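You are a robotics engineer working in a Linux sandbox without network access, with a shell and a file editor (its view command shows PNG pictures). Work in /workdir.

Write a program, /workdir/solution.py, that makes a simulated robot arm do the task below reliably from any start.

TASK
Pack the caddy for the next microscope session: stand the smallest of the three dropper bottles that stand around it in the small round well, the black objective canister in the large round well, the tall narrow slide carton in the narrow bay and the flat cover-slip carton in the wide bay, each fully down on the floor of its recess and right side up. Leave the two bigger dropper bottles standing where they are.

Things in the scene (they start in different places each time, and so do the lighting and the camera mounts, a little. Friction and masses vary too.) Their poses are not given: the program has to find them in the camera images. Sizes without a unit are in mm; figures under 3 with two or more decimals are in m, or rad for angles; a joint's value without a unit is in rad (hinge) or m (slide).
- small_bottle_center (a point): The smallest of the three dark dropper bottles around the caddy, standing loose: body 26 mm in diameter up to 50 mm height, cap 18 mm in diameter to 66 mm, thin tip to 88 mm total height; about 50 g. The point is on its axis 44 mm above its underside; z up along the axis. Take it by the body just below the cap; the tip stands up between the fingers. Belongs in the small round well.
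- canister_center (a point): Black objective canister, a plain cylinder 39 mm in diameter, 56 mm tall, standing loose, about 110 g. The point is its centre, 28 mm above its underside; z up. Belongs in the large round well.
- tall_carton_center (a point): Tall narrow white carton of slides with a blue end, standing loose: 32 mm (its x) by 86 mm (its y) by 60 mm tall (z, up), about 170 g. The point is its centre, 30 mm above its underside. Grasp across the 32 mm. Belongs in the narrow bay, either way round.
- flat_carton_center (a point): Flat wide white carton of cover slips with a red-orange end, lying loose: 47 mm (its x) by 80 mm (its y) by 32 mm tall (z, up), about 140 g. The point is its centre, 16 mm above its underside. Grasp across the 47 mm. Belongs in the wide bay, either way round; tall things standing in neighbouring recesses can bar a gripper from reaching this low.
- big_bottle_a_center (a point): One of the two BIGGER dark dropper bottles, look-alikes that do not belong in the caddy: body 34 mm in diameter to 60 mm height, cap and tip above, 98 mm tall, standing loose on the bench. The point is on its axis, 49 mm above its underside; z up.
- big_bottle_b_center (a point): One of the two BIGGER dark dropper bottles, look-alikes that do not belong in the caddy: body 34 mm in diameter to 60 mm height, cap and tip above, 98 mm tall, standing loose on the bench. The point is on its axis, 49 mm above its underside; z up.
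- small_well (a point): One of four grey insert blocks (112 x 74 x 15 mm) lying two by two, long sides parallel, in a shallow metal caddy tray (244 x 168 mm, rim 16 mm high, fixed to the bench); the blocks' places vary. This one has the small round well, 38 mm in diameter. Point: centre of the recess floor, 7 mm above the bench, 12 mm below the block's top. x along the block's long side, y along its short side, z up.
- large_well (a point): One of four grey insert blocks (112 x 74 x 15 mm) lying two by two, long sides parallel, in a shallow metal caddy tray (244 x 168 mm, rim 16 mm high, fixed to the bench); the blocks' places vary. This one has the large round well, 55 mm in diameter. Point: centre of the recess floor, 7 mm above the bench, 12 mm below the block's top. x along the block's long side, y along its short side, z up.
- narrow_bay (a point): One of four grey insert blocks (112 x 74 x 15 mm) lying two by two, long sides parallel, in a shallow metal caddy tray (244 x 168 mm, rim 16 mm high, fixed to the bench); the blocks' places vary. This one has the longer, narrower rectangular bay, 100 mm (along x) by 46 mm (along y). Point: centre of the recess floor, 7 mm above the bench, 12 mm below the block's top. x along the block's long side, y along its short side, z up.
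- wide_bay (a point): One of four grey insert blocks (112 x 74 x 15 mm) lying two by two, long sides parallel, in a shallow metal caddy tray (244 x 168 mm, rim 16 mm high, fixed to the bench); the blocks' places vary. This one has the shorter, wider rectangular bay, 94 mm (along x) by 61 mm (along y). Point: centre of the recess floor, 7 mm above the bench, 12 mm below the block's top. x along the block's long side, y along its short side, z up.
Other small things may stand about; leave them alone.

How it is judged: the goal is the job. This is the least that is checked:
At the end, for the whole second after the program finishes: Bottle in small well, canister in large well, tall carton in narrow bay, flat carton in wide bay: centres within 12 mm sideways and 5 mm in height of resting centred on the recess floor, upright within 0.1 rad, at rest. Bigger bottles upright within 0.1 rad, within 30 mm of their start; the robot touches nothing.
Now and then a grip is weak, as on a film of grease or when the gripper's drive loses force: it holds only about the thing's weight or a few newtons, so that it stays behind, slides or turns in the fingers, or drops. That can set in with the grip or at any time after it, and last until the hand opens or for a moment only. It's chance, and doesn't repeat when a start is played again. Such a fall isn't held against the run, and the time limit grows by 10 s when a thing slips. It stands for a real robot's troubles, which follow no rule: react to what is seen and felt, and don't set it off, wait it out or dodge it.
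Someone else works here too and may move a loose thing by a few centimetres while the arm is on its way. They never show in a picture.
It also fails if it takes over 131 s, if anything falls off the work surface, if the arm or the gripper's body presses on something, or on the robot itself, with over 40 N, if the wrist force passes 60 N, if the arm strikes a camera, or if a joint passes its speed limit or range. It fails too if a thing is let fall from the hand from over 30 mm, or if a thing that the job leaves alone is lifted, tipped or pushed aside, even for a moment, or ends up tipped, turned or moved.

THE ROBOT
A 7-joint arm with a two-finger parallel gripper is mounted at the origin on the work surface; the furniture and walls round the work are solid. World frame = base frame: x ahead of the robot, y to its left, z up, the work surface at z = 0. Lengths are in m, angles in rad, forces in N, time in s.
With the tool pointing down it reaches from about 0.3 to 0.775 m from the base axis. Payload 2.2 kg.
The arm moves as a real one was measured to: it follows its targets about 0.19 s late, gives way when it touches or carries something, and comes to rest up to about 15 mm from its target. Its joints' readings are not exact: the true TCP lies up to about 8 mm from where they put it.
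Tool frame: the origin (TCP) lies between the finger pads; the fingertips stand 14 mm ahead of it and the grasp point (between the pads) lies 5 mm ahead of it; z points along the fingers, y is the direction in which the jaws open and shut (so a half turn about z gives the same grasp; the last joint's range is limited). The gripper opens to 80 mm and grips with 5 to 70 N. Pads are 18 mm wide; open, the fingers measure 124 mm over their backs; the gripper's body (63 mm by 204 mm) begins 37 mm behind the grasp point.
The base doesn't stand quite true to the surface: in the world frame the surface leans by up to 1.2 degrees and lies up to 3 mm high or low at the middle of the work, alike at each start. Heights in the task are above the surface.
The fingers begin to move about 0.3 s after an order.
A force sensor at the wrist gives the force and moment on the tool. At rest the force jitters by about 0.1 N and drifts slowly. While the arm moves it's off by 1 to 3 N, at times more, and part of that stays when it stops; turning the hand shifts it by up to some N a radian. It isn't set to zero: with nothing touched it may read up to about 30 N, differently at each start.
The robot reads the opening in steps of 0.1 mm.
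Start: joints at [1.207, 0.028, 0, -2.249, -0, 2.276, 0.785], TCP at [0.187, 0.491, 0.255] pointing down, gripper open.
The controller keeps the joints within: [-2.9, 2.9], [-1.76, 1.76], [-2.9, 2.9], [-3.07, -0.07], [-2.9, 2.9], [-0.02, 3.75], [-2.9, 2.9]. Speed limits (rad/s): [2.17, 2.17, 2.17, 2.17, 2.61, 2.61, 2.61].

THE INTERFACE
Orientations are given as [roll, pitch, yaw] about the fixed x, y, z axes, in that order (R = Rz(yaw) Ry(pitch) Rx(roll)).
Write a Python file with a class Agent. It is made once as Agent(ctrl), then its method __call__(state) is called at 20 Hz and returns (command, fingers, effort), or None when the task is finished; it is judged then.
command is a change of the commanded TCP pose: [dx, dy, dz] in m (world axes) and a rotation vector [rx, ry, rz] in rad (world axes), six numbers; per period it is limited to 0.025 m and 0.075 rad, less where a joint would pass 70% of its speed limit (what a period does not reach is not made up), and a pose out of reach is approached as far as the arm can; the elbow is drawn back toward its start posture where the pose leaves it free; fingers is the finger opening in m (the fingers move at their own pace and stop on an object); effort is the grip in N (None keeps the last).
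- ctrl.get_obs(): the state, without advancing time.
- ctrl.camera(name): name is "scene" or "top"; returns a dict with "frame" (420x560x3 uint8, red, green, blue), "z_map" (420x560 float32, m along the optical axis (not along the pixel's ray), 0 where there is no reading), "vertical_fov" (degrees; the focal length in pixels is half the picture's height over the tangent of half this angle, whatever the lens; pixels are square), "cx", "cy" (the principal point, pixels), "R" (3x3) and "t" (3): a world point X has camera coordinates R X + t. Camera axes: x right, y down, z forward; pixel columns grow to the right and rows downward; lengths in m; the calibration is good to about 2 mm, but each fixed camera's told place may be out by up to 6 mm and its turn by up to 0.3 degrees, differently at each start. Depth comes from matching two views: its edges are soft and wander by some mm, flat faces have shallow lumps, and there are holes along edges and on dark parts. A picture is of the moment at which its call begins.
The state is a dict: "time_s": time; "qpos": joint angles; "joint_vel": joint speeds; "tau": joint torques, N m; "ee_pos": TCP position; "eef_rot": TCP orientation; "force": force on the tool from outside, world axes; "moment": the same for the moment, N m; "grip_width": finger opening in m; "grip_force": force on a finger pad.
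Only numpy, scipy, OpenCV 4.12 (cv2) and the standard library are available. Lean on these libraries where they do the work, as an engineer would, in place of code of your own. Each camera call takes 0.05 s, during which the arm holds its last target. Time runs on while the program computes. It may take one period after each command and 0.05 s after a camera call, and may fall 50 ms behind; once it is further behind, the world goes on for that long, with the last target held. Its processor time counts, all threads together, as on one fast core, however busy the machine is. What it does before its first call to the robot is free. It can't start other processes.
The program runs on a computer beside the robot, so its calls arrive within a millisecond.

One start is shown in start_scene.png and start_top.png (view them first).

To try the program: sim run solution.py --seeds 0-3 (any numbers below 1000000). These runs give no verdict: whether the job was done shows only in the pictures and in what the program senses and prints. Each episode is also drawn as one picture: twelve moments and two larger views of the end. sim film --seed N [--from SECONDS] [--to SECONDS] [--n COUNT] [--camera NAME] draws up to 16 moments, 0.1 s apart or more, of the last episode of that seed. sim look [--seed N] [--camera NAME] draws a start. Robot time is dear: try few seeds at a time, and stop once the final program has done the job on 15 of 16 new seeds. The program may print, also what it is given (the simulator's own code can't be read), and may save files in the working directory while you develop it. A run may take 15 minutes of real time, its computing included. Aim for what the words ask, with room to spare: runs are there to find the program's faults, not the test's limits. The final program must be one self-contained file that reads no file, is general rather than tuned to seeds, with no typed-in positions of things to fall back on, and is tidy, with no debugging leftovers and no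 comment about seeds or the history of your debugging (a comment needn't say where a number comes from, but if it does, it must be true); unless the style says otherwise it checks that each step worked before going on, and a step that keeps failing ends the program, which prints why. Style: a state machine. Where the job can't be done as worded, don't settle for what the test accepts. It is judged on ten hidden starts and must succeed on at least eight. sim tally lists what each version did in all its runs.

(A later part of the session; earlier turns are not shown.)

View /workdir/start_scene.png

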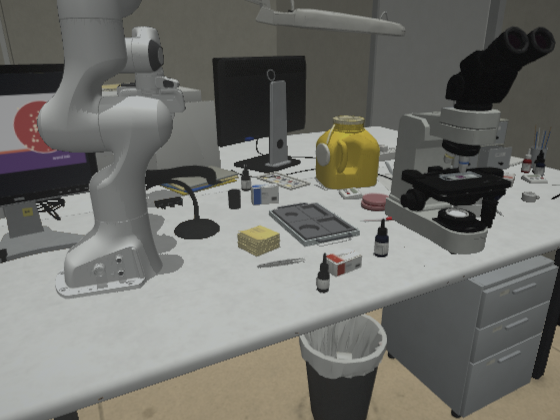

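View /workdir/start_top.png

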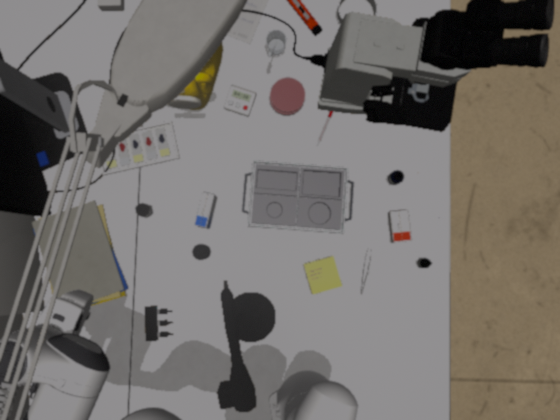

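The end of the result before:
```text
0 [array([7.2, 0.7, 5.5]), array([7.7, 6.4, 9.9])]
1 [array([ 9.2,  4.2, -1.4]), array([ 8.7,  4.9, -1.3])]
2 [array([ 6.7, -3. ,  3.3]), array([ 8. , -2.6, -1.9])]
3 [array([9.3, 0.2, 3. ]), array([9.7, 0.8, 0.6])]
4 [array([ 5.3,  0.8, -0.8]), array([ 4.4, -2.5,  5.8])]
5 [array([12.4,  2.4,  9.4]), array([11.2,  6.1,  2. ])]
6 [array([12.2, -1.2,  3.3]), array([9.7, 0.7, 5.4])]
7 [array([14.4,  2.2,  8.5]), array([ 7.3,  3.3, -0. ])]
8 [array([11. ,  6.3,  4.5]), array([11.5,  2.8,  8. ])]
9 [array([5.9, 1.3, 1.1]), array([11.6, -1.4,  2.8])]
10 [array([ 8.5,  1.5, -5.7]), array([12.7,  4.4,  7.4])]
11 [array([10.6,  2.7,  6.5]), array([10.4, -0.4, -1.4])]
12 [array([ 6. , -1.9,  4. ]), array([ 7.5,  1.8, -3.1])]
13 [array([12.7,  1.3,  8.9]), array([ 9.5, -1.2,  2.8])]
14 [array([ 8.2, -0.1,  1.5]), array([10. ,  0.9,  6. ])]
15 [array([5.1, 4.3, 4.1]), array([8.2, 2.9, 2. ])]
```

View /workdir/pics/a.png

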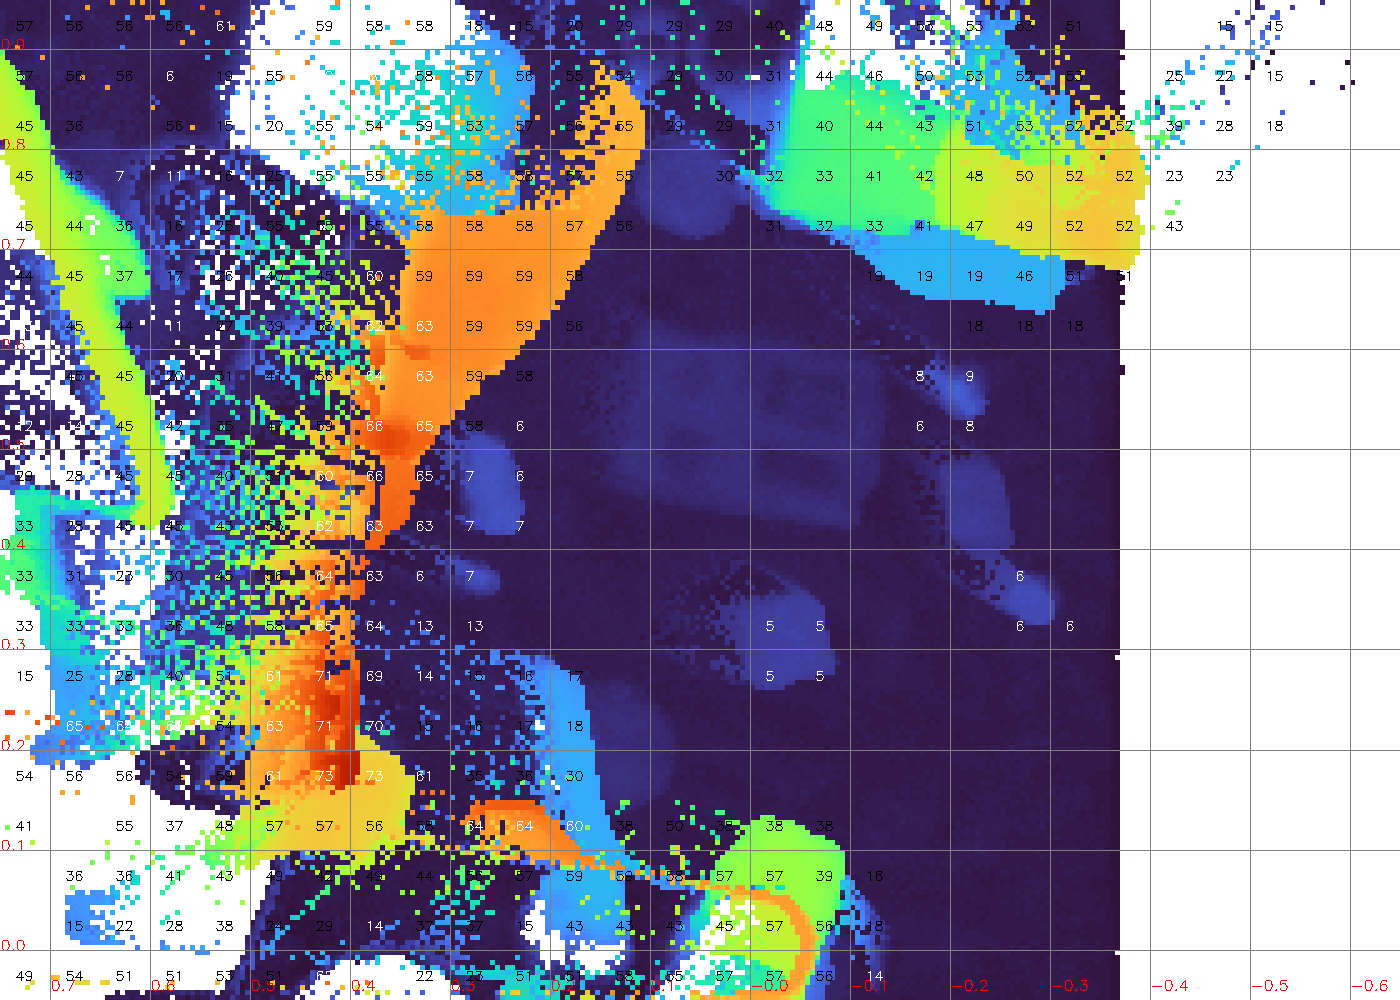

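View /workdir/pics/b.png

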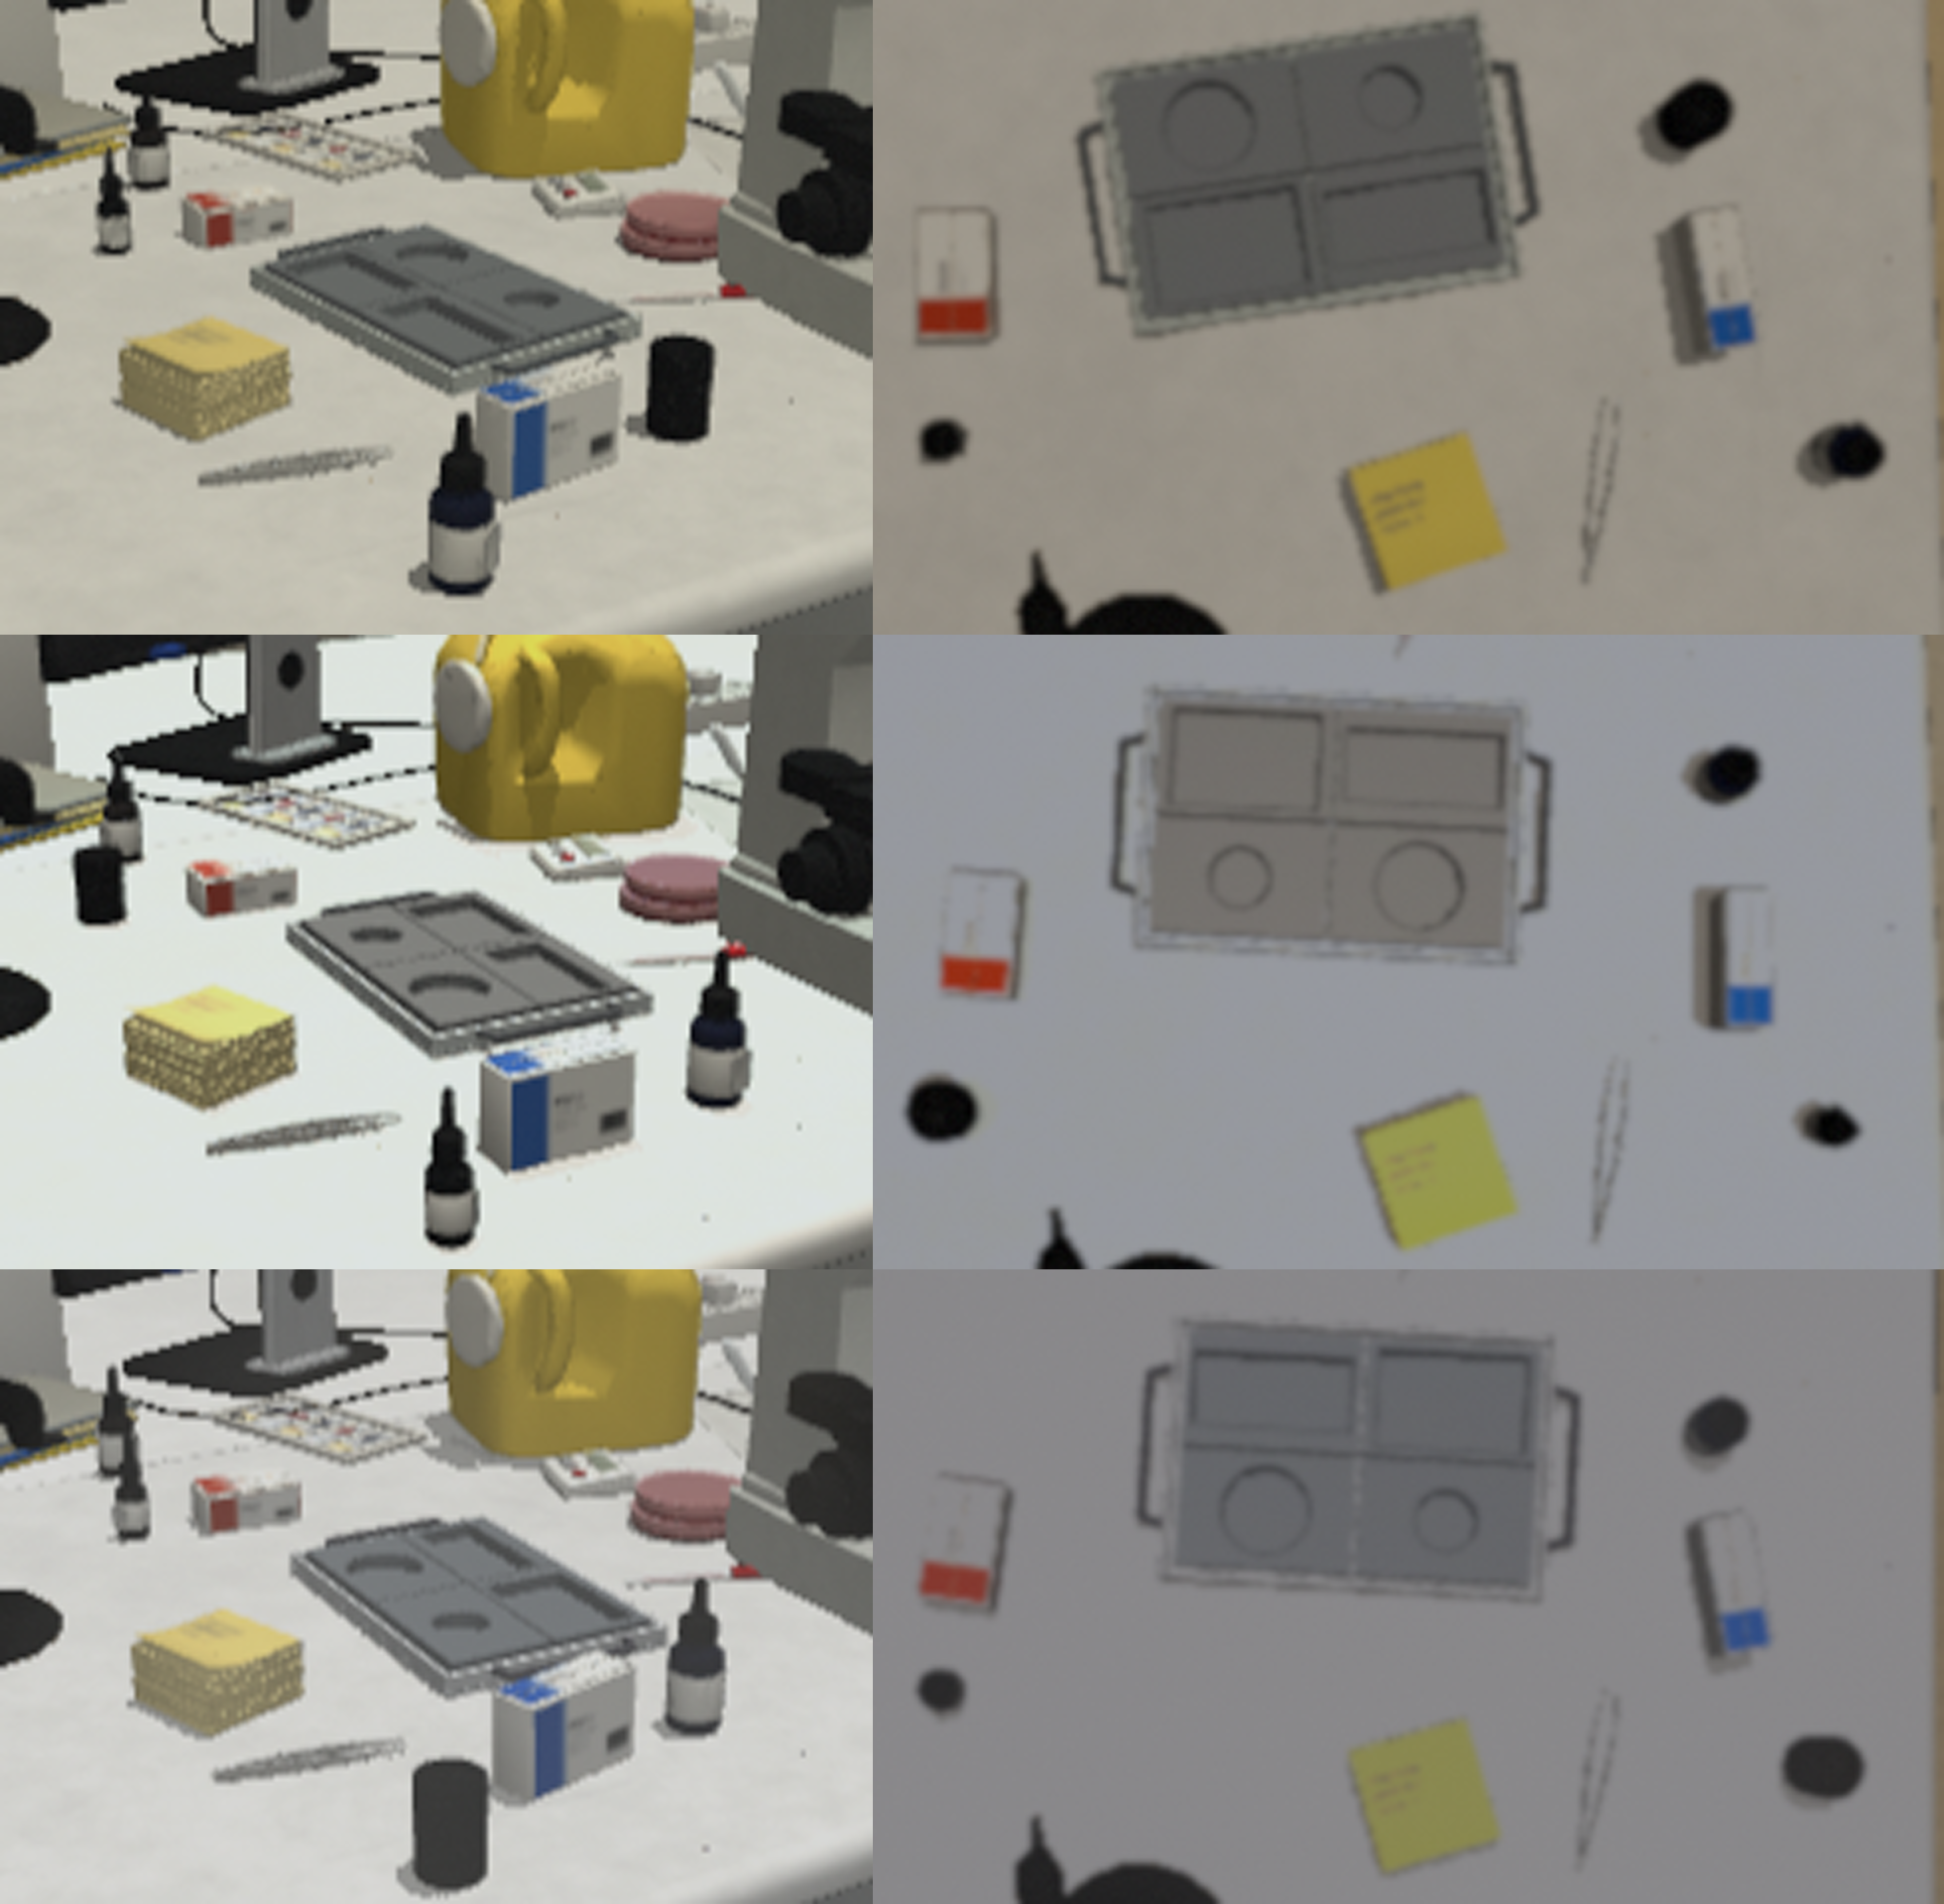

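```bash
cd /workdir; cat > h.py <<'E'
import numpy as np, pickle
from scipy.spatial.transform import Rotation as Rot
def down(yaw): return Rot.from_euler('xyz',[np.pi,0,yaw])
class Base:
    def __init__(s,ctrl):
        s.c=ctrl; s.log=[]; s.pics={}; s.g=None; s.f=0.08; s.e=20; s.tag=''
    def __call__(s,st):
        s.st=st
        if s.g is None:
            s.p=st['ee_pos'].copy(); s.R=Rot.from_euler('xyz',st['eef_rot']); s.g=s.run()
        try: p,R=next(s.g)
        except StopIteration:
            pickle.dump((s.log,s.pics),open('data/exp.pkl','wb')); return None
        cmd=np.r_[p-s.p,(R*s.R.inv()).as_rotvec()]; s.p=np.array(p); s.R=R
        s.log.append(dict(st,cp=s.p.copy(),cr=R.as_euler('xyz'),tag=s.tag))
        return cmd,s.f,s.e
    def move(s,p,yaw,T):
        p0=s.p.copy();R0=s.R;rv=(down(yaw)*R0.inv()).as_rotvec();n=int(T*20)
        for i in range(1,n+1):
            u=i/n;u=u**3*(10-15*u+6*u*u)
            yield p0+(np.array(p)-p0)*u, Rot.from_rotvec(rv*u)*R0
    def wait(s,T):
        for i in range(int(T*20)): yield s.p,s.R
    def snap(s,n): s.pics[n]=(s.st,s.c.camera('top'),s.c.camera('scene'))
E
cat h.py > e1.py; cat >> e1.py <<'E'
class Agent(Base):
    def run(s):
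        s.snap('0')
        s.tag='a'; yield from s.move([.42,.27,.17],0,2.5); yield from s.wait(1); s.snap('1')
        s.tag='b'; yield from s.move([.47,.25,.09],0,1); yield from s.wait(1); s.snap('2')
        s.tag='c'; yield from s.move([.5,.05,.09],0,1.5); yield from s.wait(1); s.snap('3')
        s.tag='d'; yield from s.move([.5,.05,.06],1.57,1.5); yield from s.wait(1); s.snap('4')
        s.f=0
        s.tag='e'; yield from s.move([.4,.1,.04],0,1.5); yield from s.wait(1); s.snap('5')
        for ax in range(3):
          for sg in (1,-1):
            s.tag='r%d%d'%(ax,sg)
            for i in range(30):
                p=s.p.copy();p[ax]+=sg*.0005; yield p,s.R
            yield from s.wait(.5)
        s.tag='t'
        f0=s.st['force'][2]
        for i in range(120):
            yield s.p-[0,0,.00075],s.R
            if s.st['force'][2]-f0>12: break
        yield from s.wait(.5); s.snap('6')
        s.tag='u'
        yield from s.move(s.p+[0,0,.05],0,1); yield from s.wait(.5)
E
sim run e1.py --seeds 0; cat > pl.py <<'E'
import pickle,sys,numpy as np
np.set_printoptions(precision=1,suppress=True,linewidth=200,sign=' ')
L,P=pickle.load(open('data/exp.pkl','rb'))
f0=L[0]['force']
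for l in L[::int(sys.argv[1])]:
    dr=(l['eef_rot']-l['cr']+np.pi)%(2*np.pi)-np.pi
    print(l['tag'],'%.2f'%l['time_s'],l['ee_pos']*1e3,(l['ee_pos']-l['cp'])*1e3,dr*1e3,l['force']-f0,'%.1f %.1f'%(l['grip_width']*1e3,l['grip_force']))
E
python3 pl.py 3; ls pics
```

```text
seed 0: ran (31.7 s, 0.05 s of it while the program computed)
  peaks (forces smoothed over 0.04 s; joint_speed as a share of its limit): {'wrist_N': 14.59, 'joint_speed': 0.55}
seed 0 drawn, picture: /workdir/pics/film_17_0.png
1 run
a 0.00 [ 187.   491.   255.5] [-0.  0.  0.] [-0.  -0.   0.1] [ 0.  0.  0.] 80.5 0.0
a 0.25 [ 187.   491.   255.5] [-1.1  1.   0.4] [-0.  -0.   5.5] [-0.1 -0.1 -0. ] 80.5 0.0
a 0.40 [ 187.1  490.9  255.5] [-5.   4.8  1.9] [-0.  -0.  26.3] [-0.3  0.   0.2] 80.5 0.0
a 0.55 [ 189.4  489.9  255.4] [-11.   11.8   4.9] [-0.1  0.1 64.4] [-0.5  0.4 -0.6] 80.0 0.0
a 0.70 [ 196.3  485.3  253.5] [-17.3  19.7   7.8] [ -0.4   4.4 105.8] [-1.   0.3  0.2] 80.0 0.0
a 0.85 [ 207.8  475.9  248.5] [-23.6  27.    9.3] [ -1.3  14.1 145.1] [ 0.4 -1.   0.2] 80.0 0.0
a 1.00 [ 224.6  462.7  241.2] [-28.4  34.3   9.9] [ -2.6  18.1 179.8] [ 1.2  0.3 -1. ] 80.0 0.0
a 1.15 [ 245.7  444.6  232.7] [-31.9  39.5  10.4] [ -4.1  19.5 206.8] [ 2.6 -0.2 -0.2] 80.0 0.0
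a 1.30 [ 269.7  422.2  224. ] [-33.7  41.7  11.2] [ -5.5  19.4 223.5] [ 1.  -1.2 -0.6] 80.0 0.0
a 1.45 [ 295.4  397.   215.1] [-34.   41.1  11.9] [ -7.   18.2 228.8] [ 3.7 -3.2 -0.4] 80.0 0.0
a 1.60 [ 320.8  370.   207.6] [-33.1  37.4  13.3] [ -7.9  15.5 222.6] [ 4.9 -1.3  0.4] 80.0 0.0
a 1.75 [ 344.6  343.5  201.4] [-31.   31.4  15.1] [ -8.6  11.4 205.7] [ 5.1 -2.5 -0.4] 80.0 0.0
a 1.90 [ 366.7  319.8  194.6] [-26.7  24.6  14.9] [-11.3   7.9 179.9] [ 6.6 -4.9 -0.1] 80.0 0.0
a 2.05 [ 384.9  299.9  187. ] [-21.6  17.1  12. ] [-12.4   6.5 145.9] [ 8.1 -4.9  0.1] 80.0 0.0
a 2.20 [ 398.   283.9  179.7] [-16.9   9.    7.9] [-12.5   6.8 107.8] [ 5.5 -6.5 -0.1] 80.0 0.0
a 2.35 [ 407.3  273.2  175. ] [-11.6   2.2   4.7] [-12.8   7.6  71.1] [ 6.8 -6.3 -0.8] 80.0 0.0
a 2.50 [ 413.7  267.2  172.7] [-6.3 -2.8  2.7] [-13.6   7.6  41.4] [ 6.5 -6.7 -0.7] 80.0 0.0
a 2.65 [ 417.   264.6  171.7] [-3.  -5.4  1.7] [-14.6   7.5  25.3] [ 7.1 -6.8 -0.2] 80.0 0.0
a 2.80 [ 417.4  264.7  171.5] [-2.6 -5.3  1.5] [-14.2   7.9  20.4] [ 6.8 -6.7 -0.5] 80.0 0.0
a 2.95 [ 417.1  265.5  171.5] [-2.9 -4.5  1.5] [-13.2   8.4  19. ] [ 6.8 -6.6 -0.1] 80.0 0.0
a 3.10 [ 416.9  265.8  171.4] [-3.1 -4.2  1.4] [-12.3   9.   18.1] [ 6.9 -6.4 -0.2] 80.0 0.0
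a 3.25 [ 417.   265.8  171.4] [-3.  -4.2  1.4] [-11.4   9.6  17.3] [ 6.9 -6.7 -0.2] 80.0 0.0
a 3.40 [ 417.   265.9  171.3] [-3.  -4.1  1.3] [-10.6  10.2  16.7] [ 6.7 -6.8 -0.2] 80.0 0.0
a 3.55 [ 416.9  266.   171.3] [-3.1 -4.   1.3] [-9.8 10.7 16.1] [ 6.7 -6.8 -0.3] 80.0 0.0
b 3.80 [ 416.9  266.1  171.2] [-4.4 -3.4  3.4] [-8.8 11.4 15.4] [ 6.7 -6.7 -0.3] 80.0 0.0
b 3.95 [ 417.2  266.   171. ] [-11.   -0.7  14. ] [-8.  10.8 14.8] [ 6.5 -6.4 -0.2] 80.0 0.0
b 4.10 [ 420.   264.6  167.3] [-20.4   2.8  29.9] [-6.9  6.8  9.9] [ 6.6 -6.9  0.5] 80.0 0.0
b 4.25 [ 427.6  260.5  155.6] [-26.5   4.1  40.2] [-8.8  0.7  0. ] [ 6.4 -7.6  1.2] 80.0 0.0
b 4.40 [ 439.4  254.3  136.1] [-25.4   2.3  37.8] [-10.8  -1.3  -3.6] [ 5.6 -6.3  0.2] 80.0 0.0
b 4.55 [ 452.2  248.2  114.5] [-17.4  -2.   23.8] [-14.4   0.9  -4.9] [ 7.9 -5.9 -1.4] 80.0 0.0
b 4.70 [ 461.6  244.6   97.9] [-8.4 -5.4  7.9] [-18.6   4.7  -5.3] [ 6.8 -8.1 -0.5] 80.0 0.0
b 4.85 [ 465.9  244.5   90.6] [-4.1 -5.5  0.6] [-20.4   7.7  -5.5] [ 7.  -7.4 -0.8] 80.0 0.0
b 5.00 [ 467.1  246.3   90.3] [-2.9 -3.7  0.3] [-18.    7.3  -4.4] [ 6.9 -7.1 -0.2] 80.0 0.0
b 5.15 [ 467.4  247.4   90.8] [-2.6 -2.6  0.8] [-15.7   6.9  -3.6] [ 6.3 -7.  -0.4] 80.0 0.0
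b 5.30 [ 467.3  247.5   90.7] [-2.7 -2.5  0.7] [-14.2   7.8  -4.1] [ 6.7 -7.  -0.2] 80.0 0.0
b 5.45 [ 467.3  247.5   90.6] [-2.7 -2.5  0.6] [-12.8   8.7  -4.8] [ 6.6 -7.  -0.1] 80.0 0.0
b 5.60 [ 467.2  247.6   90.6] [-2.8 -2.4  0.6] [-11.5   9.5  -5.3] [ 6.6 -7.1 -0.1] 80.0 0.0
c 5.85 [ 467.1  247.8   90.5] [-2.9 -1.6  0.5] [-9.5 10.7 -5.9] [ 6.7 -7.  -0.2] 80.0 0.0
c 6.00 [ 467.2  247.8   90.5] [-3.9  4.9  0.5] [-8.8 11.1 -6.4] [ 6.9 -6.8 -0.1] 80.0 0.0
c 6.15 [ 468.1  246.    90.4] [-5.6 20.4  0.4] [-8.2 11.4 -9.6] [ 6.3 -6.3  0. ] 80.0 0.0
c 6.30 [ 472.2  237.3   90.2] [-5.6 39.7  0.2] [ -8.3  12.  -11.2] [ 5.6 -7.   0.1] 80.0 0.0
c 6.45 [ 478.6  217.1   87.9] [-4.6 54.7 -2.1] [ -8.7  13.4 -11.1] [ 6.5 -5.6 -0.4] 80.0 0.0
c 6.60 [ 485.7  185.2   84.5] [-3.  59.9 -5.5] [-10.3  14.8 -11.1] [ 6.  -7.2 -0.9] 80.0 0.0
c 6.75 [ 492.6  146.4   83.2] [-1.1 54.4 -6.8] [-12.6  15.7 -11.2] [ 6.9 -7.6 -0.3] 80.0 0.0
c 6.90 [ 498.1  108.4   83.9] [ 0.7 41.  -6.1] [-13.9  16.  -10.8] [ 6.1 -7.3  1.7] 80.0 0.0
c 7.05 [ 501.8   77.5   84.9] [ 2.4 23.7 -5.1] [-14.   16.4 -10.1] [ 6.8 -8.3  0.6] 80.0 0.0
c 7.20 [ 504.    57.8   85.4] [ 4.   7.8 -4.6] [-13.3  16.6  -9.2] [ 6.4 -7.6  0.1] 80.0 0.0
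c 7.35 [ 504.9   49.3   85.5] [ 4.9 -0.7 -4.5] [-12.9  16.7  -8.6] [ 7.1 -7.5  0.1] 80.0 0.0
c 7.50 [ 505.    48.6   85.5] [ 5.  -1.4 -4.5] [-12.7  16.7  -7.8] [ 6.8 -6.9 -0.1] 80.0 0.0
c 7.65 [ 504.8   50.1   85.5] [ 4.8  0.1 -4.5] [-11.7  16.9  -5.3] [ 6.6 -6.8 -0.3] 80.0 0.0
c 7.80 [ 504.7   50.7   85.4] [ 4.7  0.7 -4.6] [-10.3  17.   -4.6] [ 7.  -6.5 -0.3] 80.0 0.0
c 7.95 [ 504.7   50.7   85.3] [ 4.7  0.7 -4.7] [-8.9 17.1 -5.4] [ 6.9 -6.7 -0.2] 80.0 0.0
c 8.10 [ 504.7   50.6   85.3] [ 4.7  0.6 -4.7] [-7.5 17.2 -6.2] [ 7.  -6.7 -0.1] 80.0 0.0
c 8.25 [ 504.7   50.7   85.2] [ 4.7  0.7 -4.8] [-6.1 17.3 -6.6] [ 6.9 -6.9 -0.1] 80.0 0.0
d 8.50 [ 504.7   50.9   85.2] [ 4.7  0.9 -4.5] [ -4.3  17.4 -20.6] [ 6.8 -6.8 -0.2] 80.0 0.0
d 8.65 [ 504.7   51.2   85.2] [ 4.7  1.2 -3. ] [ -3.1  17.5 -95.9] [ 6.7 -7.6 -0.5] 80.0 0.0
d 8.80 [ 504.5   52.2   85. ] [ 4.5  2.2 -0.1] [  -0.    17.2 -220.3] [ 7.1 -6.4 -0.5] 80.0 0.0
d 8.95 [ 503.9   52.7   84.3] [ 3.9  2.7  3.8] [   2.2   16.  -348.1] [ 4.9 -6.5 -0.6] 80.0 0.0
d 9.10 [ 502.8   52.5   83.2] [ 2.8  2.5  8.2] [   4.3   13.9 -449.5] [ 5.  -4.6 -0. ] 80.0 0.0
d 9.25 [ 501.7   51.7   80.9] [  1.7   1.7  11.4] [   5.3   11.4 -522.3] [ 4.9 -2.8  0.3] 80.0 0.0
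d 9.40 [ 501.2   51.1   76.3] [  1.2   1.1  11.4] [   5.8   10.2 -542.7] [ 2.  -1.6  1.5] 80.0 0.0
d 9.55 [ 500.3   50.9   70.7] [ 0.3  0.9  9. ] [   7.2    9.6 -484.5] [ 2.3 -0.5 -0.8] 80.0 0.0
d 9.70 [ 499.4   50.5   66. ] [-0.6  0.5  5.8] [   9.2    8.1 -367.4] [ 0.4  0.4 -0.3] 80.0 0.0
d 9.85 [ 498.9   50.    63.2] [-1.1  0.   3.2] [  10.5    6.4 -255.5] [-1.1  0.1  0.5] 80.0 0.0
d 10.00 [ 498.7   50.    62.2] [-1.3 -0.   2.2] [  11.     5.3 -200.7] [-1.5  0.6 -0.3] 80.0 0.0
d 10.15 [ 498.8   50.    62.2] [-1.2 -0.   2.2] [  10.7    4.9 -183.2] [-1.4  0.6 -0. ] 80.0 0.0
d 10.30 [ 498.9   50.    62.2] [-1.1 -0.   2.2] [  10.5    4.7 -176.8] [-1.5  0.   0.3] 80.0 0.0
d 10.45 [ 498.9   50.    62.3] [-1.1  0.   2.3] [  10.3    4.6 -173.5] [-1.6  0.3  0.1] 80.0 0.0
d 10.60 [ 499.    49.9   62.2] [-1.  -0.1  2.2] [   9.9    5.3 -171. ] [-1.4  0.2  0.3] 80.0 0.0
d 10.75 [ 499.    49.6   62.1] [-1.  -0.4  2.1] [   9.2    7.2 -168.7] [-1.7  0.1  0.4] 80.0 0.0
e 10.90 [ 499.    49.4   62. ] [-0.9 -0.6  2. ] [   8.5    9.1 -166.1] [-1.5  0.2  0.2] 80.0 0.0
e 11.15 [ 499.    49.5   61.8] [ 1.  -1.4  2.2] [   8.3    9.9 -135.7] [-1.8  0.3 -0. ] 80.0 0.0
e 11.30 [ 499.1   49.5   61.7] [ 7.8 -4.9  3.4] [  8.7   8.8 -37.6] [-2.  -0.1  0.2] 80.0 0.0
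e 11.45 [ 498.    50.2   60.7] [ 19.  -10.3   4.9] [   9.     6.2  101.9] [-0.7 -0.8 -0.8] 69.2 0.0
e 11.60 [ 491.2   54.6   56.1] [ 28.8 -14.2   3.7] [   9.9    5.3  224.8] [-0.1 -0.4  0.4] 54.4 0.0
e 11.75 [ 478.3   63.2   48.9] [ 34.6 -15.    0.1] [  11.4    7.5  319.2] [ 2.5 -2.4  0.3] 39.3 0.0
e 11.90 [ 461.2   73.6   42.4] [ 35.1 -13.3  -2.8] [  10.9   11.7  379.2] [ 4.1 -2.3 -0.3] 24.4 0.0
e 12.05 [ 442.7   83.7   38.2] [ 30.5 -10.2  -4.3] [   8.1   15.2  376.2] [ 4.8 -2.1 -1.8] 9.3 0.0
e 12.20 [ 425.7   92.1   35.5] [22.1 -6.2 -5.2] [   4.4   17.5  292.5] [ 5.7 -5.3  1.2] 0.6 0.0
e 12.35 [ 412.8   98.2   33.9] [12.5 -1.7 -6.1] [   0.5   18.6  169.8] [ 6.8 -4.4 -0.8] 0.4 0.0
e 12.50 [ 405.5  101.2   33.4] [ 5.5  1.2 -6.6] [-2.  18.9 73.7] [ 6.1 -5.2 -0.5] 0.4 0.0
e 12.65 [ 403.5  101.2   33.6] [ 3.5  1.2 -6.4] [-3.  18.7 34.9] [ 6.7 -6.4 -0.1] 0.4 0.0
e 12.80 [ 403.6  100.8   34. ] [ 3.6  0.8 -6. ] [-3.2 17.9 22.1] [ 6.7 -6.3 -0.2] 0.4 0.0
e 12.95 [ 403.7  100.9   34.2] [ 3.7  0.9 -5.8] [-3.1 17.6 16.9] [ 6.8 -6.8 -0.1] 0.4 0.0
e 13.10 [ 403.7  100.9   34.2] [ 3.7  0.9 -5.8] [-3.2 17.4 13.7] [ 6.9 -6.7 -0.2] 0.4 0.0
e 13.25 [ 403.7  100.7   34.2] [ 3.7  0.7 -5.8] [-3.2 17.3 10.9] [ 6.8 -6.7 -0.2] 0.4 0.0
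e 13.40 [ 403.8  100.3   34.2] [ 3.8  0.3 -5.8] [-2.9 17.3  8.1] [ 6.7 -6.9 -0.2] 0.4 0.0
r01 13.65 [ 403.9  100.2   34.1] [ 2.9  0.2 -5.9] [-2.3 17.4  6.5] [ 6.5 -6.7 -0.3] 0.4 0.0
r01 13.80 [ 403.9  100.1   34.2] [ 1.4  0.1 -5.8] [-2.3 17.4  6.4] [ 6.5 -6.9 -0.1] 0.4 0.0
r01 13.95 [ 404.1   99.9   34.3] [ 0.1 -0.1 -5.7] [-2.4 17.2  6.5] [ 6.3 -6.7 -0.1] 0.4 0.0
r01 14.10 [ 404.4   99.6   34.5] [-1.1 -0.4 -5.5] [-2.4 17.   6.5] [ 6.5 -6.5  0.1] 0.4 0.0
r01 14.25 [ 404.6   99.2   34.7] [-2.4 -0.8 -5.3] [-2.5 16.7  6.6] [ 6.6 -6.7 -0.1] 0.4 0.0
r01 14.40 [ 405.2   99.    34.9] [-3.3 -1.  -5.1] [-2.3 15.9  6.6] [ 6.8 -7.1 -0.3] 0.4 0.0
r01 14.55 [ 406.6   99.    35.4] [-3.4 -1.  -4.6] [-1.9 13.8  6.7] [ 6.7 -6.8 -0.2] 0.4 0.0
r01 14.70 [ 408.2   99.    36. ] [-3.3 -1.  -4. ] [-1.3 11.4  6.7] [ 6.7 -6.7 -0.5] 0.4 0.0
r01 14.85 [ 409.7   99.1   36.6] [-3.3 -0.9 -3.4] [-0.7  9.   6.7] [ 6.5 -6.8 -0.4] 0.4 0.0
r01 15.00 [ 411.2   99.1   37.2] [-3.3 -0.9 -2.8] [-0.2  6.7  6.8] [ 6.4 -6.9 -0.3] 0.4 0.0
r01 15.15 [ 412.7   99.1   37.8] [-2.3 -0.9 -2.2] [ 0.4  4.4  6.8] [ 6.1 -6.5 -0.1] 0.4 0.0
r01 15.30 [ 413.9   99.1   38.2] [-1.1 -0.9 -1.8] [ 0.8  2.5  6.8] [ 6.6 -6.9 -0.1] 0.4 0.0
r01 15.45 [ 414.1   99.1   38.3] [-0.9 -0.9 -1.7] [ 0.9  2.2  6.8] [ 6.7 -6.8 -0.1] 0.4 0.0
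r0-1 15.60 [ 414.1   99.2   38.3] [-0.4 -0.8 -1.7] [ 0.9  2.4  6.8] [ 6.7 -7.1 -0.1] 0.4 0.0
r0-1 15.75 [ 414.1   99.2   38.2] [ 1.1 -0.8 -1.8] [ 1.   2.5  6.8] [ 6.8 -7.  -0.2] 0.4 0.0
r0-1 15.90 [ 414.    99.4   38.2] [ 2.5 -0.6 -1.8] [ 1.   2.6  6.7] [ 6.7 -6.8 -0.2] 0.4 0.0
r0-1 16.05 [ 413.9   99.8   38.2] [ 3.9 -0.2 -1.8] [ 1.1  2.8  6.7] [ 6.6 -6.9 -0.1] 0.4 0.0
r0-1 16.20 [ 413.8  100.2   38.2] [ 5.3  0.2 -1.8] [ 1.2  2.9  6.7] [ 6.7 -6.9 -0.3] 0.4 0.0
r0-1 16.35 [ 413.2  100.4   37.9] [ 6.2  0.4 -2.1] [ 1.   4.   6.6] [ 6.6 -7.   0. ] 0.4 0.0
r0-1 16.50 [ 411.8  100.4   37.3] [ 6.3  0.4 -2.7] [ 0.4  6.5  6.6] [ 6.9 -6.7 -0.1] 0.4 0.0
r0-1 16.65 [ 410.2  100.3   36.6] [ 6.2  0.3 -3.4] [-0.2  9.1  6.5] [ 6.7 -6.7 -0.1] 0.4 0.0
r0-1 16.80 [ 408.7  100.3   36. ] [ 6.2  0.3 -4. ] [-0.8 11.7  6.5] [ 6.9 -6.6 -0.2] 0.4 0.0
r0-1 16.95 [ 407.2  100.3   35.4] [ 6.2  0.3 -4.6] [-1.4 14.3  6.4] [ 6.9 -7.2 -0.3] 0.4 0.0
r0-1 17.10 [ 405.7  100.3   34.7] [ 5.7  0.3 -5.3] [-2.  16.8  6.4] [ 7.1 -6.7  0.3] 0.4 0.0
r0-1 17.25 [ 404.4  100.3   34.2] [ 4.4  0.3 -5.8] [-2.4 17.8  6.4] [ 6.6 -6.9 -0.1] 0.4 0.0
r0-1 17.40 [ 403.8  100.3   34. ] [ 3.8  0.3 -6. ] [-2.5 18.1  6.4] [ 6.6 -6.9 -0.2] 0.4 0.0
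r0-1 17.55 [ 403.8  100.3   34.1] [ 3.8  0.3 -5.9] [-2.5 18.   6.4] [ 6.8 -6.9 -0.4] 0.4 0.0
r11 17.70 [ 403.9  100.3   34.2] [ 3.9 -1.2 -5.8] [-2.4 17.9  6.3] [ 6.7 -7.  -0.4] 0.4 0.0
r11 17.85 [ 403.8  100.8   34.2] [ 3.8 -2.2 -5.8] [-2.4 17.8  6.2] [ 6.8 -6.7 -0.4] 0.4 0.0
r11 18.00 [ 403.5  102.1   34.2] [ 3.5 -2.4 -5.8] [-2.1 17.9  6.2] [ 6.6 -6.6 -0.3] 0.4 0.0
r11 18.15 [ 403.2  103.3   34.3] [ 3.2 -2.7 -5.7] [-1.8 17.9  6. ] [ 6.6 -6.8 -0.3] 0.4 0.0
r11 18.30 [ 403.   104.5   34.3] [ 3.  -3.  -5.7] [-1.5 17.9  5.8] [ 7.1 -7.  -0.1] 0.4 0.0
r11 18.45 [ 402.7  105.6   34.4] [ 2.7 -3.4 -5.6] [-1.3 17.8  5.5] [ 6.5 -7.  -0.1] 0.4 0.0
r11 18.60 [ 402.5  106.7   34.4] [ 2.5 -3.8 -5.6] [-1.  17.8  5.3] [ 6.5 -6.7 -0.2] 0.4 0.0
r11 18.75 [ 402.2  107.9   34.5] [ 2.2 -4.1 -5.5] [-0.7 17.8  5. ] [ 6.7 -7.  -0.1] 0.4 0.0
r11 18.90 [ 401.9  109.    34.5] [ 1.9 -4.5 -5.5] [-0.4 17.8  4.8] [ 6.9 -6.9 -0.3] 0.4 0.0
r11 19.05 [ 401.7  110.1   34.6] [ 1.7 -4.9 -5.4] [-0.1 17.8  4.5] [ 6.8 -7.1 -0.2] 0.4 0.0
r11 19.20 [ 401.4  111.2   34.6] [ 1.4 -3.8 -5.4] [  0.2  17.8   4.2] [ 6.6 -6.9 -0. ] 0.4 0.0
r11 19.35 [ 401.2  111.8   34.6] [ 1.2 -3.2 -5.4] [  0.4  17.8   4.2] [ 6.7 -6.9 -0.4] 0.4 0.0
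r11 19.50 [ 401.2  111.9   34.6] [ 1.2 -3.1 -5.4] [  0.2  17.7   4.1] [ 6.7 -6.8 -0.3] 0.4 0.0
r1-1 19.65 [ 401.2  112.    34.6] [ 1.2 -2.  -5.4] [  0.   17.7   4.2] [ 6.7 -6.8 -0.2] 0.4 0.0
r1-1 19.80 [ 401.2  112.    34.6] [ 1.2 -0.5 -5.4] [-0.  17.7  4.4] [ 6.7 -6.7 -0.2] 0.4 0.0
r1-1 19.95 [ 401.2  112.    34.6] [ 1.2  1.  -5.4] [-0.1 17.7  4.4] [ 6.7 -6.8 -0.2] 0.4 0.0
r1-1 20.10 [ 401.2  112.    34.6] [ 1.2  2.5 -5.4] [-0.1 17.7  4.4] [ 6.7 -6.8 -0.2] 0.4 0.0
r1-1 20.25 [ 401.3  111.8   34.6] [ 1.3  3.8 -5.4] [-0.1 17.7  3.9] [ 6.7 -6.8 -0.3] 0.4 0.0
r1-1 20.40 [ 401.6  110.7   34.6] [ 1.6  4.2 -5.4] [-0.3 17.6  2.1] [ 6.7 -6.9  0. ] 0.4 0.0
r1-1 20.55 [ 402.   109.2   34.6] [ 2.   4.2 -5.4] [-0.6 17.5 -0.3] [ 6.8 -7.  -0.3] 0.4 0.0
r1-1 20.70 [ 402.4  107.7   34.6] [ 2.4  4.2 -5.4] [-0.8 17.5 -2.5] [ 7.  -6.8 -0.6] 0.4 0.0
r1-1 20.85 [ 402.8  106.3   34.6] [ 2.8  4.3 -5.4] [-1.1 17.4 -4.7] [ 6.8 -7.   0.1] 0.4 0.0
r1-1 21.00 [ 403.1  105.    34.6] [ 3.1  4.5 -5.4] [-1.3 17.3 -6.7] [ 6.4 -6.9 -0.1] 0.4 0.0
r1-1 21.15 [ 403.3  103.6   34.6] [ 3.3  3.6 -5.4] [-1.6 17.5 -8.9] [ 6.9 -6.7 -0.1] 0.4 0.0
r1-1 21.30 [ 403.4  102.4   34.5] [ 3.4  2.4 -5.5] [ -2.   17.9 -10.5] [ 6.6 -6.5 -0.2] 0.4 0.0
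r1-1 21.45 [ 403.4  102.    34.5] [ 3.4  2.  -5.5] [ -2.2  18.  -10.7] [ 6.8 -6.7 -0.1] 0.4 0.0
r21 21.60 [ 403.4  102.    34.5] [ 3.4  2.  -6. ] [ -2.3  17.9 -10.3] [ 6.8 -6.7 -0.1] 0.4 0.0
r21 21.75 [ 403.4  102.1   34.5] [ 3.4  2.1 -7.5] [-2.3 17.9 -9.8] [ 6.7 -6.4 -0.2] 0.4 0.0
r21 21.90 [ 403.7  102.1   35. ] [ 3.7  2.1 -8.5] [-2.1 16.7 -9.4] [ 6.7 -6.7 -0. ] 0.4 0.0
r21 22.05 [ 404.1  102.1   36.3] [ 4.1  2.1 -8.7] [-1.5 14.4 -9.1] [ 6.6 -6.8 -0. ] 0.4 0.0
r21 22.20 [ 404.4  102.2   37.7] [ 4.4  2.2 -8.8] [-0.8 11.7 -8.8] [ 6.7 -6.8 -0.5] 0.4 0.0
r21 22.35 [ 404.6  102.2   39.2] [ 4.6  2.2 -8.8] [-0.2  9.1 -8.4] [ 6.6 -6.5 -0.3] 0.4 0.0
r21 22.50 [ 404.8  102.2   40.7] [ 4.8  2.2 -8.8] [ 0.5  6.6 -8.1] [ 6.6 -6.8 -0. ] 0.4 0.0
r21 22.65 [ 405.   102.3   42.1] [ 5.   2.3 -8.9] [ 1.1  4.1 -7.8] [ 6.4 -6.9 -0.1] 0.4 0.0
r21 22.80 [ 405.2  102.3   43.5] [ 5.2  2.3 -9. ] [ 1.7  1.6 -7.5] [ 6.8 -6.7 -0.4] 0.4 0.0
r21 22.95 [ 405.5  102.3   44.9] [ 5.5  2.3 -9.1] [ 2.4 -0.9 -7.2] [ 6.5 -6.6 -0.1] 0.4 0.0
r21 23.10 [ 405.7  102.3   46.3] [ 5.7  2.3 -8.7] [ 3.  -3.5 -7. ] [ 6.5 -6.7  0.1] 0.4 0.0
r21 23.25 [ 405.9  102.4   47.7] [ 5.9  2.4 -7.3] [ 3.6 -5.9 -6.8] [ 6.6 -6.8  0.1] 0.4 0.0
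r21 23.40 [ 405.9  102.3   48.4] [ 5.9  2.3 -6.6] [ 3.9 -7.  -6.6] [ 6.7 -6.8  0.1] 0.4 0.0
r21 23.55 [ 405.8  102.2   48.5] [ 5.8  2.2 -6.5] [ 3.8 -7.1 -6.5] [ 6.8 -6.7  0. ] 0.4 0.0
r2-1 23.70 [ 405.7  102.2   48.5] [ 5.7  2.2 -5. ] [ 3.8 -7.  -6.4] [ 6.6 -6.9  0.1] 0.4 0.0
r2-1 23.85 [ 405.5  102.1   48.4] [ 5.5  2.1 -3.6] [ 3.6 -6.6 -6.3] [ 6.9 -6.7  0. ] 0.4 0.0
r2-1 24.00 [ 405.1  101.9   48.2] [ 5.1  1.9 -2.3] [ 3.4 -5.9 -6.3] [ 6.6 -6.9 -0.2] 0.4 0.0
r2-1 24.15 [ 404.6  101.7   48. ] [ 4.6  1.7 -1. ] [ 3.1 -5.  -6.3] [ 6.8 -6.8 -0. ] 0.4 0.0
r2-1 24.30 [ 404.2  101.5   47.8] [ 4.2  1.5  0.3] [ 2.9 -4.2 -6.3] [ 7.  -6.9 -0.1] 0.4 0.0
r2-1 24.45 [ 403.8  101.4   47.6] [ 3.8  1.4  1.6] [ 2.6 -3.5 -6.2] [ 6.7 -7.1  0.1] 0.4 0.0
r2-1 24.60 [ 403.4  101.2   47.3] [ 3.4  1.2  2.8] [ 2.4 -2.7 -6.2] [ 6.8 -6.8  0.3] 0.4 0.0
r2-1 24.75 [ 402.9  101.    46.7] [ 2.9  1.   3.7] [ 2.  -1.1 -6.2] [ 6.4 -6.9 -0.1] 0.4 0.0
r2-1 24.90 [ 402.1  100.8   45.5] [ 2.1  0.8  4. ] [ 1.2  1.8 -6.1] [ 6.6 -6.7 -0.1] 0.4 0.0
r2-1 25.05 [ 401.1  100.5   44.1] [ 1.1  0.5  4.1] [ 0.3  5.  -6. ] [ 6.9 -6.9 -0.2] 0.4 0.0
r2-1 25.20 [ 400.2  100.3   42.7] [ 0.2  0.3  2.7] [-0.5  8.2 -6. ] [ 6.9 -7.   0. ] 0.4 0.0
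r2-1 25.35 [ 399.6  100.1   41.8] [-0.4  0.1  1.8] [-1.1 10.2 -5.9] [ 6.4 -6.9 -0.1] 0.4 0.0
r2-1 25.50 [ 399.5  100.1   41.7] [-0.5  0.1  1.7] [-1.2 10.6 -5.8] [ 6.9 -6.7 -0. ] 0.4 0.0
t 25.65 [ 399.5  100.1   41.7] [-0.5  0.1  3.2] [-1.2 10.6 -5.7] [ 6.9 -6.8 -0. ] 0.4 0.0
t 25.80 [ 399.4  100.    41.5] [-0.6  0.   5.2] [-1.3 11.1 -5.7] [ 6.6 -6.9 -0. ] 0.4 0.0
t 25.95 [ 398.9   99.9   40.2] [-1.1 -0.1  6.2] [-1.7 12.1 -5.6] [ 7.  -6.8  0.3] 0.4 0.0
t 26.10 [ 398.3   99.7   38.1] [-1.7 -0.3  6.4] [-1.9 12.2 -5.6] [ 6.9 -7.   0.5] 0.4 0.0
t 26.25 [ 397.7   99.5   35.8] [-2.3 -0.5  6.3] [-2.1 12.3 -5.5] [ 6.6 -7.1  0.1] 0.4 0.0
t 26.40 [ 397.1   99.3   33.5] [-2.9 -0.7  6.3] [-2.4 12.4 -5.4] [ 7.  -7.4 -0.1] 0.4 0.0
t 26.55 [ 396.9   99.3   31.4] [-3.1 -0.7  6.4] [-2.5 12.3 -5.3] [ 6.8 -6.8 -0.3] 0.4 0.0
t 26.70 [ 396.9   99.2   29.3] [-3.1 -0.8  6.5] [-2.7 12.2 -5.2] [ 6.5 -6.6 -0.2] 0.4 0.0
t 26.85 [ 396.9   99.2   27. ] [-3.1 -0.8  6.5] [-2.9 12.2 -5.2] [ 6.1 -7.  -0.2] 0.4 0.0
t 27.00 [ 397.    99.2   24.8] [-3.  -0.8  6.6] [-3.1 12.2 -5.1] [ 6.3 -7.   0.1] 0.4 0.0
t 27.15 [ 397.    99.2   22.6] [-3.  -0.8  6.6] [-3.3 12.2 -5. ] [ 6.9 -7.1 -0.1] 0.4 0.0
t 27.30 [ 397.    99.1   20.3] [-3.  -0.9  6.6] [-3.5 12.2 -5. ] [ 7.1 -6.9 -0.6] 0.4 0.0
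t 27.45 [ 397.    99.1   18.1] [-3.  -0.9  6.6] [-3.7 12.2 -4.9] [ 6.9 -6.8  0.3] 0.4 0.0
t 27.60 [ 397.1   99.1   15.9] [-2.9 -0.9  6.6] [-3.8 12.2 -4.8] [ 6.6 -6.6  0.2] 0.4 0.0
t 27.75 [ 397.1   99.1   15.6] [-2.9 -0.9  8.6] [-3.8 11.8 -4.8] [ 2.9 -7.7  7.5] 0.4 4.0
t 27.90 [ 397.1   99.1   15.6] [-2.9 -0.9 10.9] [-3.8 11.8 -4.8] [ 2.8 -7.7  7.4] 0.4 3.8
t 28.05 [ 397.1   99.1   15.6] [-2.9 -0.9 13.1] [-3.8 11.8 -4.8] [ 2.2 -7.8  9.3] 0.4 4.7
t 28.20 [ 397.1   99.1   15.6] [-2.9 -0.9 15.3] [-3.7 11.8 -4.8] [ 1.  -8.  11.5] 0.4 5.9
t 28.35 [ 397.1   99.1   15.6] [-2.9 -0.9 15.3] [-3.5 10.8 -4.7] [ 0.6 -8.1 13. ] 0.4 6.6
t 28.50 [ 397.1   99.1   15.6] [-2.9 -0.9 15.3] [-3.3 10.  -4.7] [ 0.7 -8.2 13.1] 0.4 6.6
t 28.65 [ 397.1   99.1   15.6] [-2.9 -0.9 15.3] [-3.3  9.9 -4.7] [ 0.8 -8.2 13.1] 0.4 6.6
u 28.90 [ 397.1   99.1   15.6] [-2.9 -0.9 14.9] [-3.3  9.9 -4.7] [ 0.7 -8.2 13.2] 0.4 6.6
u 29.05 [ 397.1   99.1   15.6] [-2.9 -0.9 10.1] [-3.3  9.9 -4.7] [ 0.6 -8.1 13.2] 0.4 6.6
u 29.20 [ 397.1   99.1   15.6] [-2.9 -0.9 -0.6] [-3.3  9.9 -4.7] [ 0.8 -8.2 13.2] 0.4 6.6
u 29.35 [ 397.2   99.1   15.7] [ -2.8  -0.9 -14.2] [-3.2  9.6 -4.7] [ 2.5 -7.8  4.9] 0.4 2.4
u 29.50 [ 398.9   99.6   17.6] [ -1.1  -0.4 -24.5] [-1.9  4.7 -4.2] [ 6.  -6.1 -0.4] 0.4 0.0
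u 29.65 [ 403.2  100.9   25.5] [  3.2   0.9 -23.4] [ 1.2 -5.5 -3.9] [ 6.6 -6.5 -1.2] 0.4 0.0
u 29.80 [ 406.7  102.    36. ] [  6.7   2.  -14.3] [ 3.  -8.7 -3.9] [ 6.8 -6.   0.1] 0.4 0.0
u 29.95 [ 407.7  102.3   43. ] [ 7.7  2.3 -7.2] [  4.4 -11.9  -4.1] [ 7.  -6.4 -0.1] 0.4 0.0
u 30.10 [ 406.8  102.    44.7] [ 6.8  2.  -5.5] [  4.7 -12.6  -4. ] [ 6.6 -7.1  0.5] 0.4 0.0
u 30.25 [ 405.9  101.8   44.4] [ 5.9  1.8 -5.9] [  4.3 -11.2  -4. ] [ 6.8 -6.7 -0.1] 0.4 0.0
a.png
b.png
film_17_0.png
scene0.png
scene1.png
top0.png
top1.png
```

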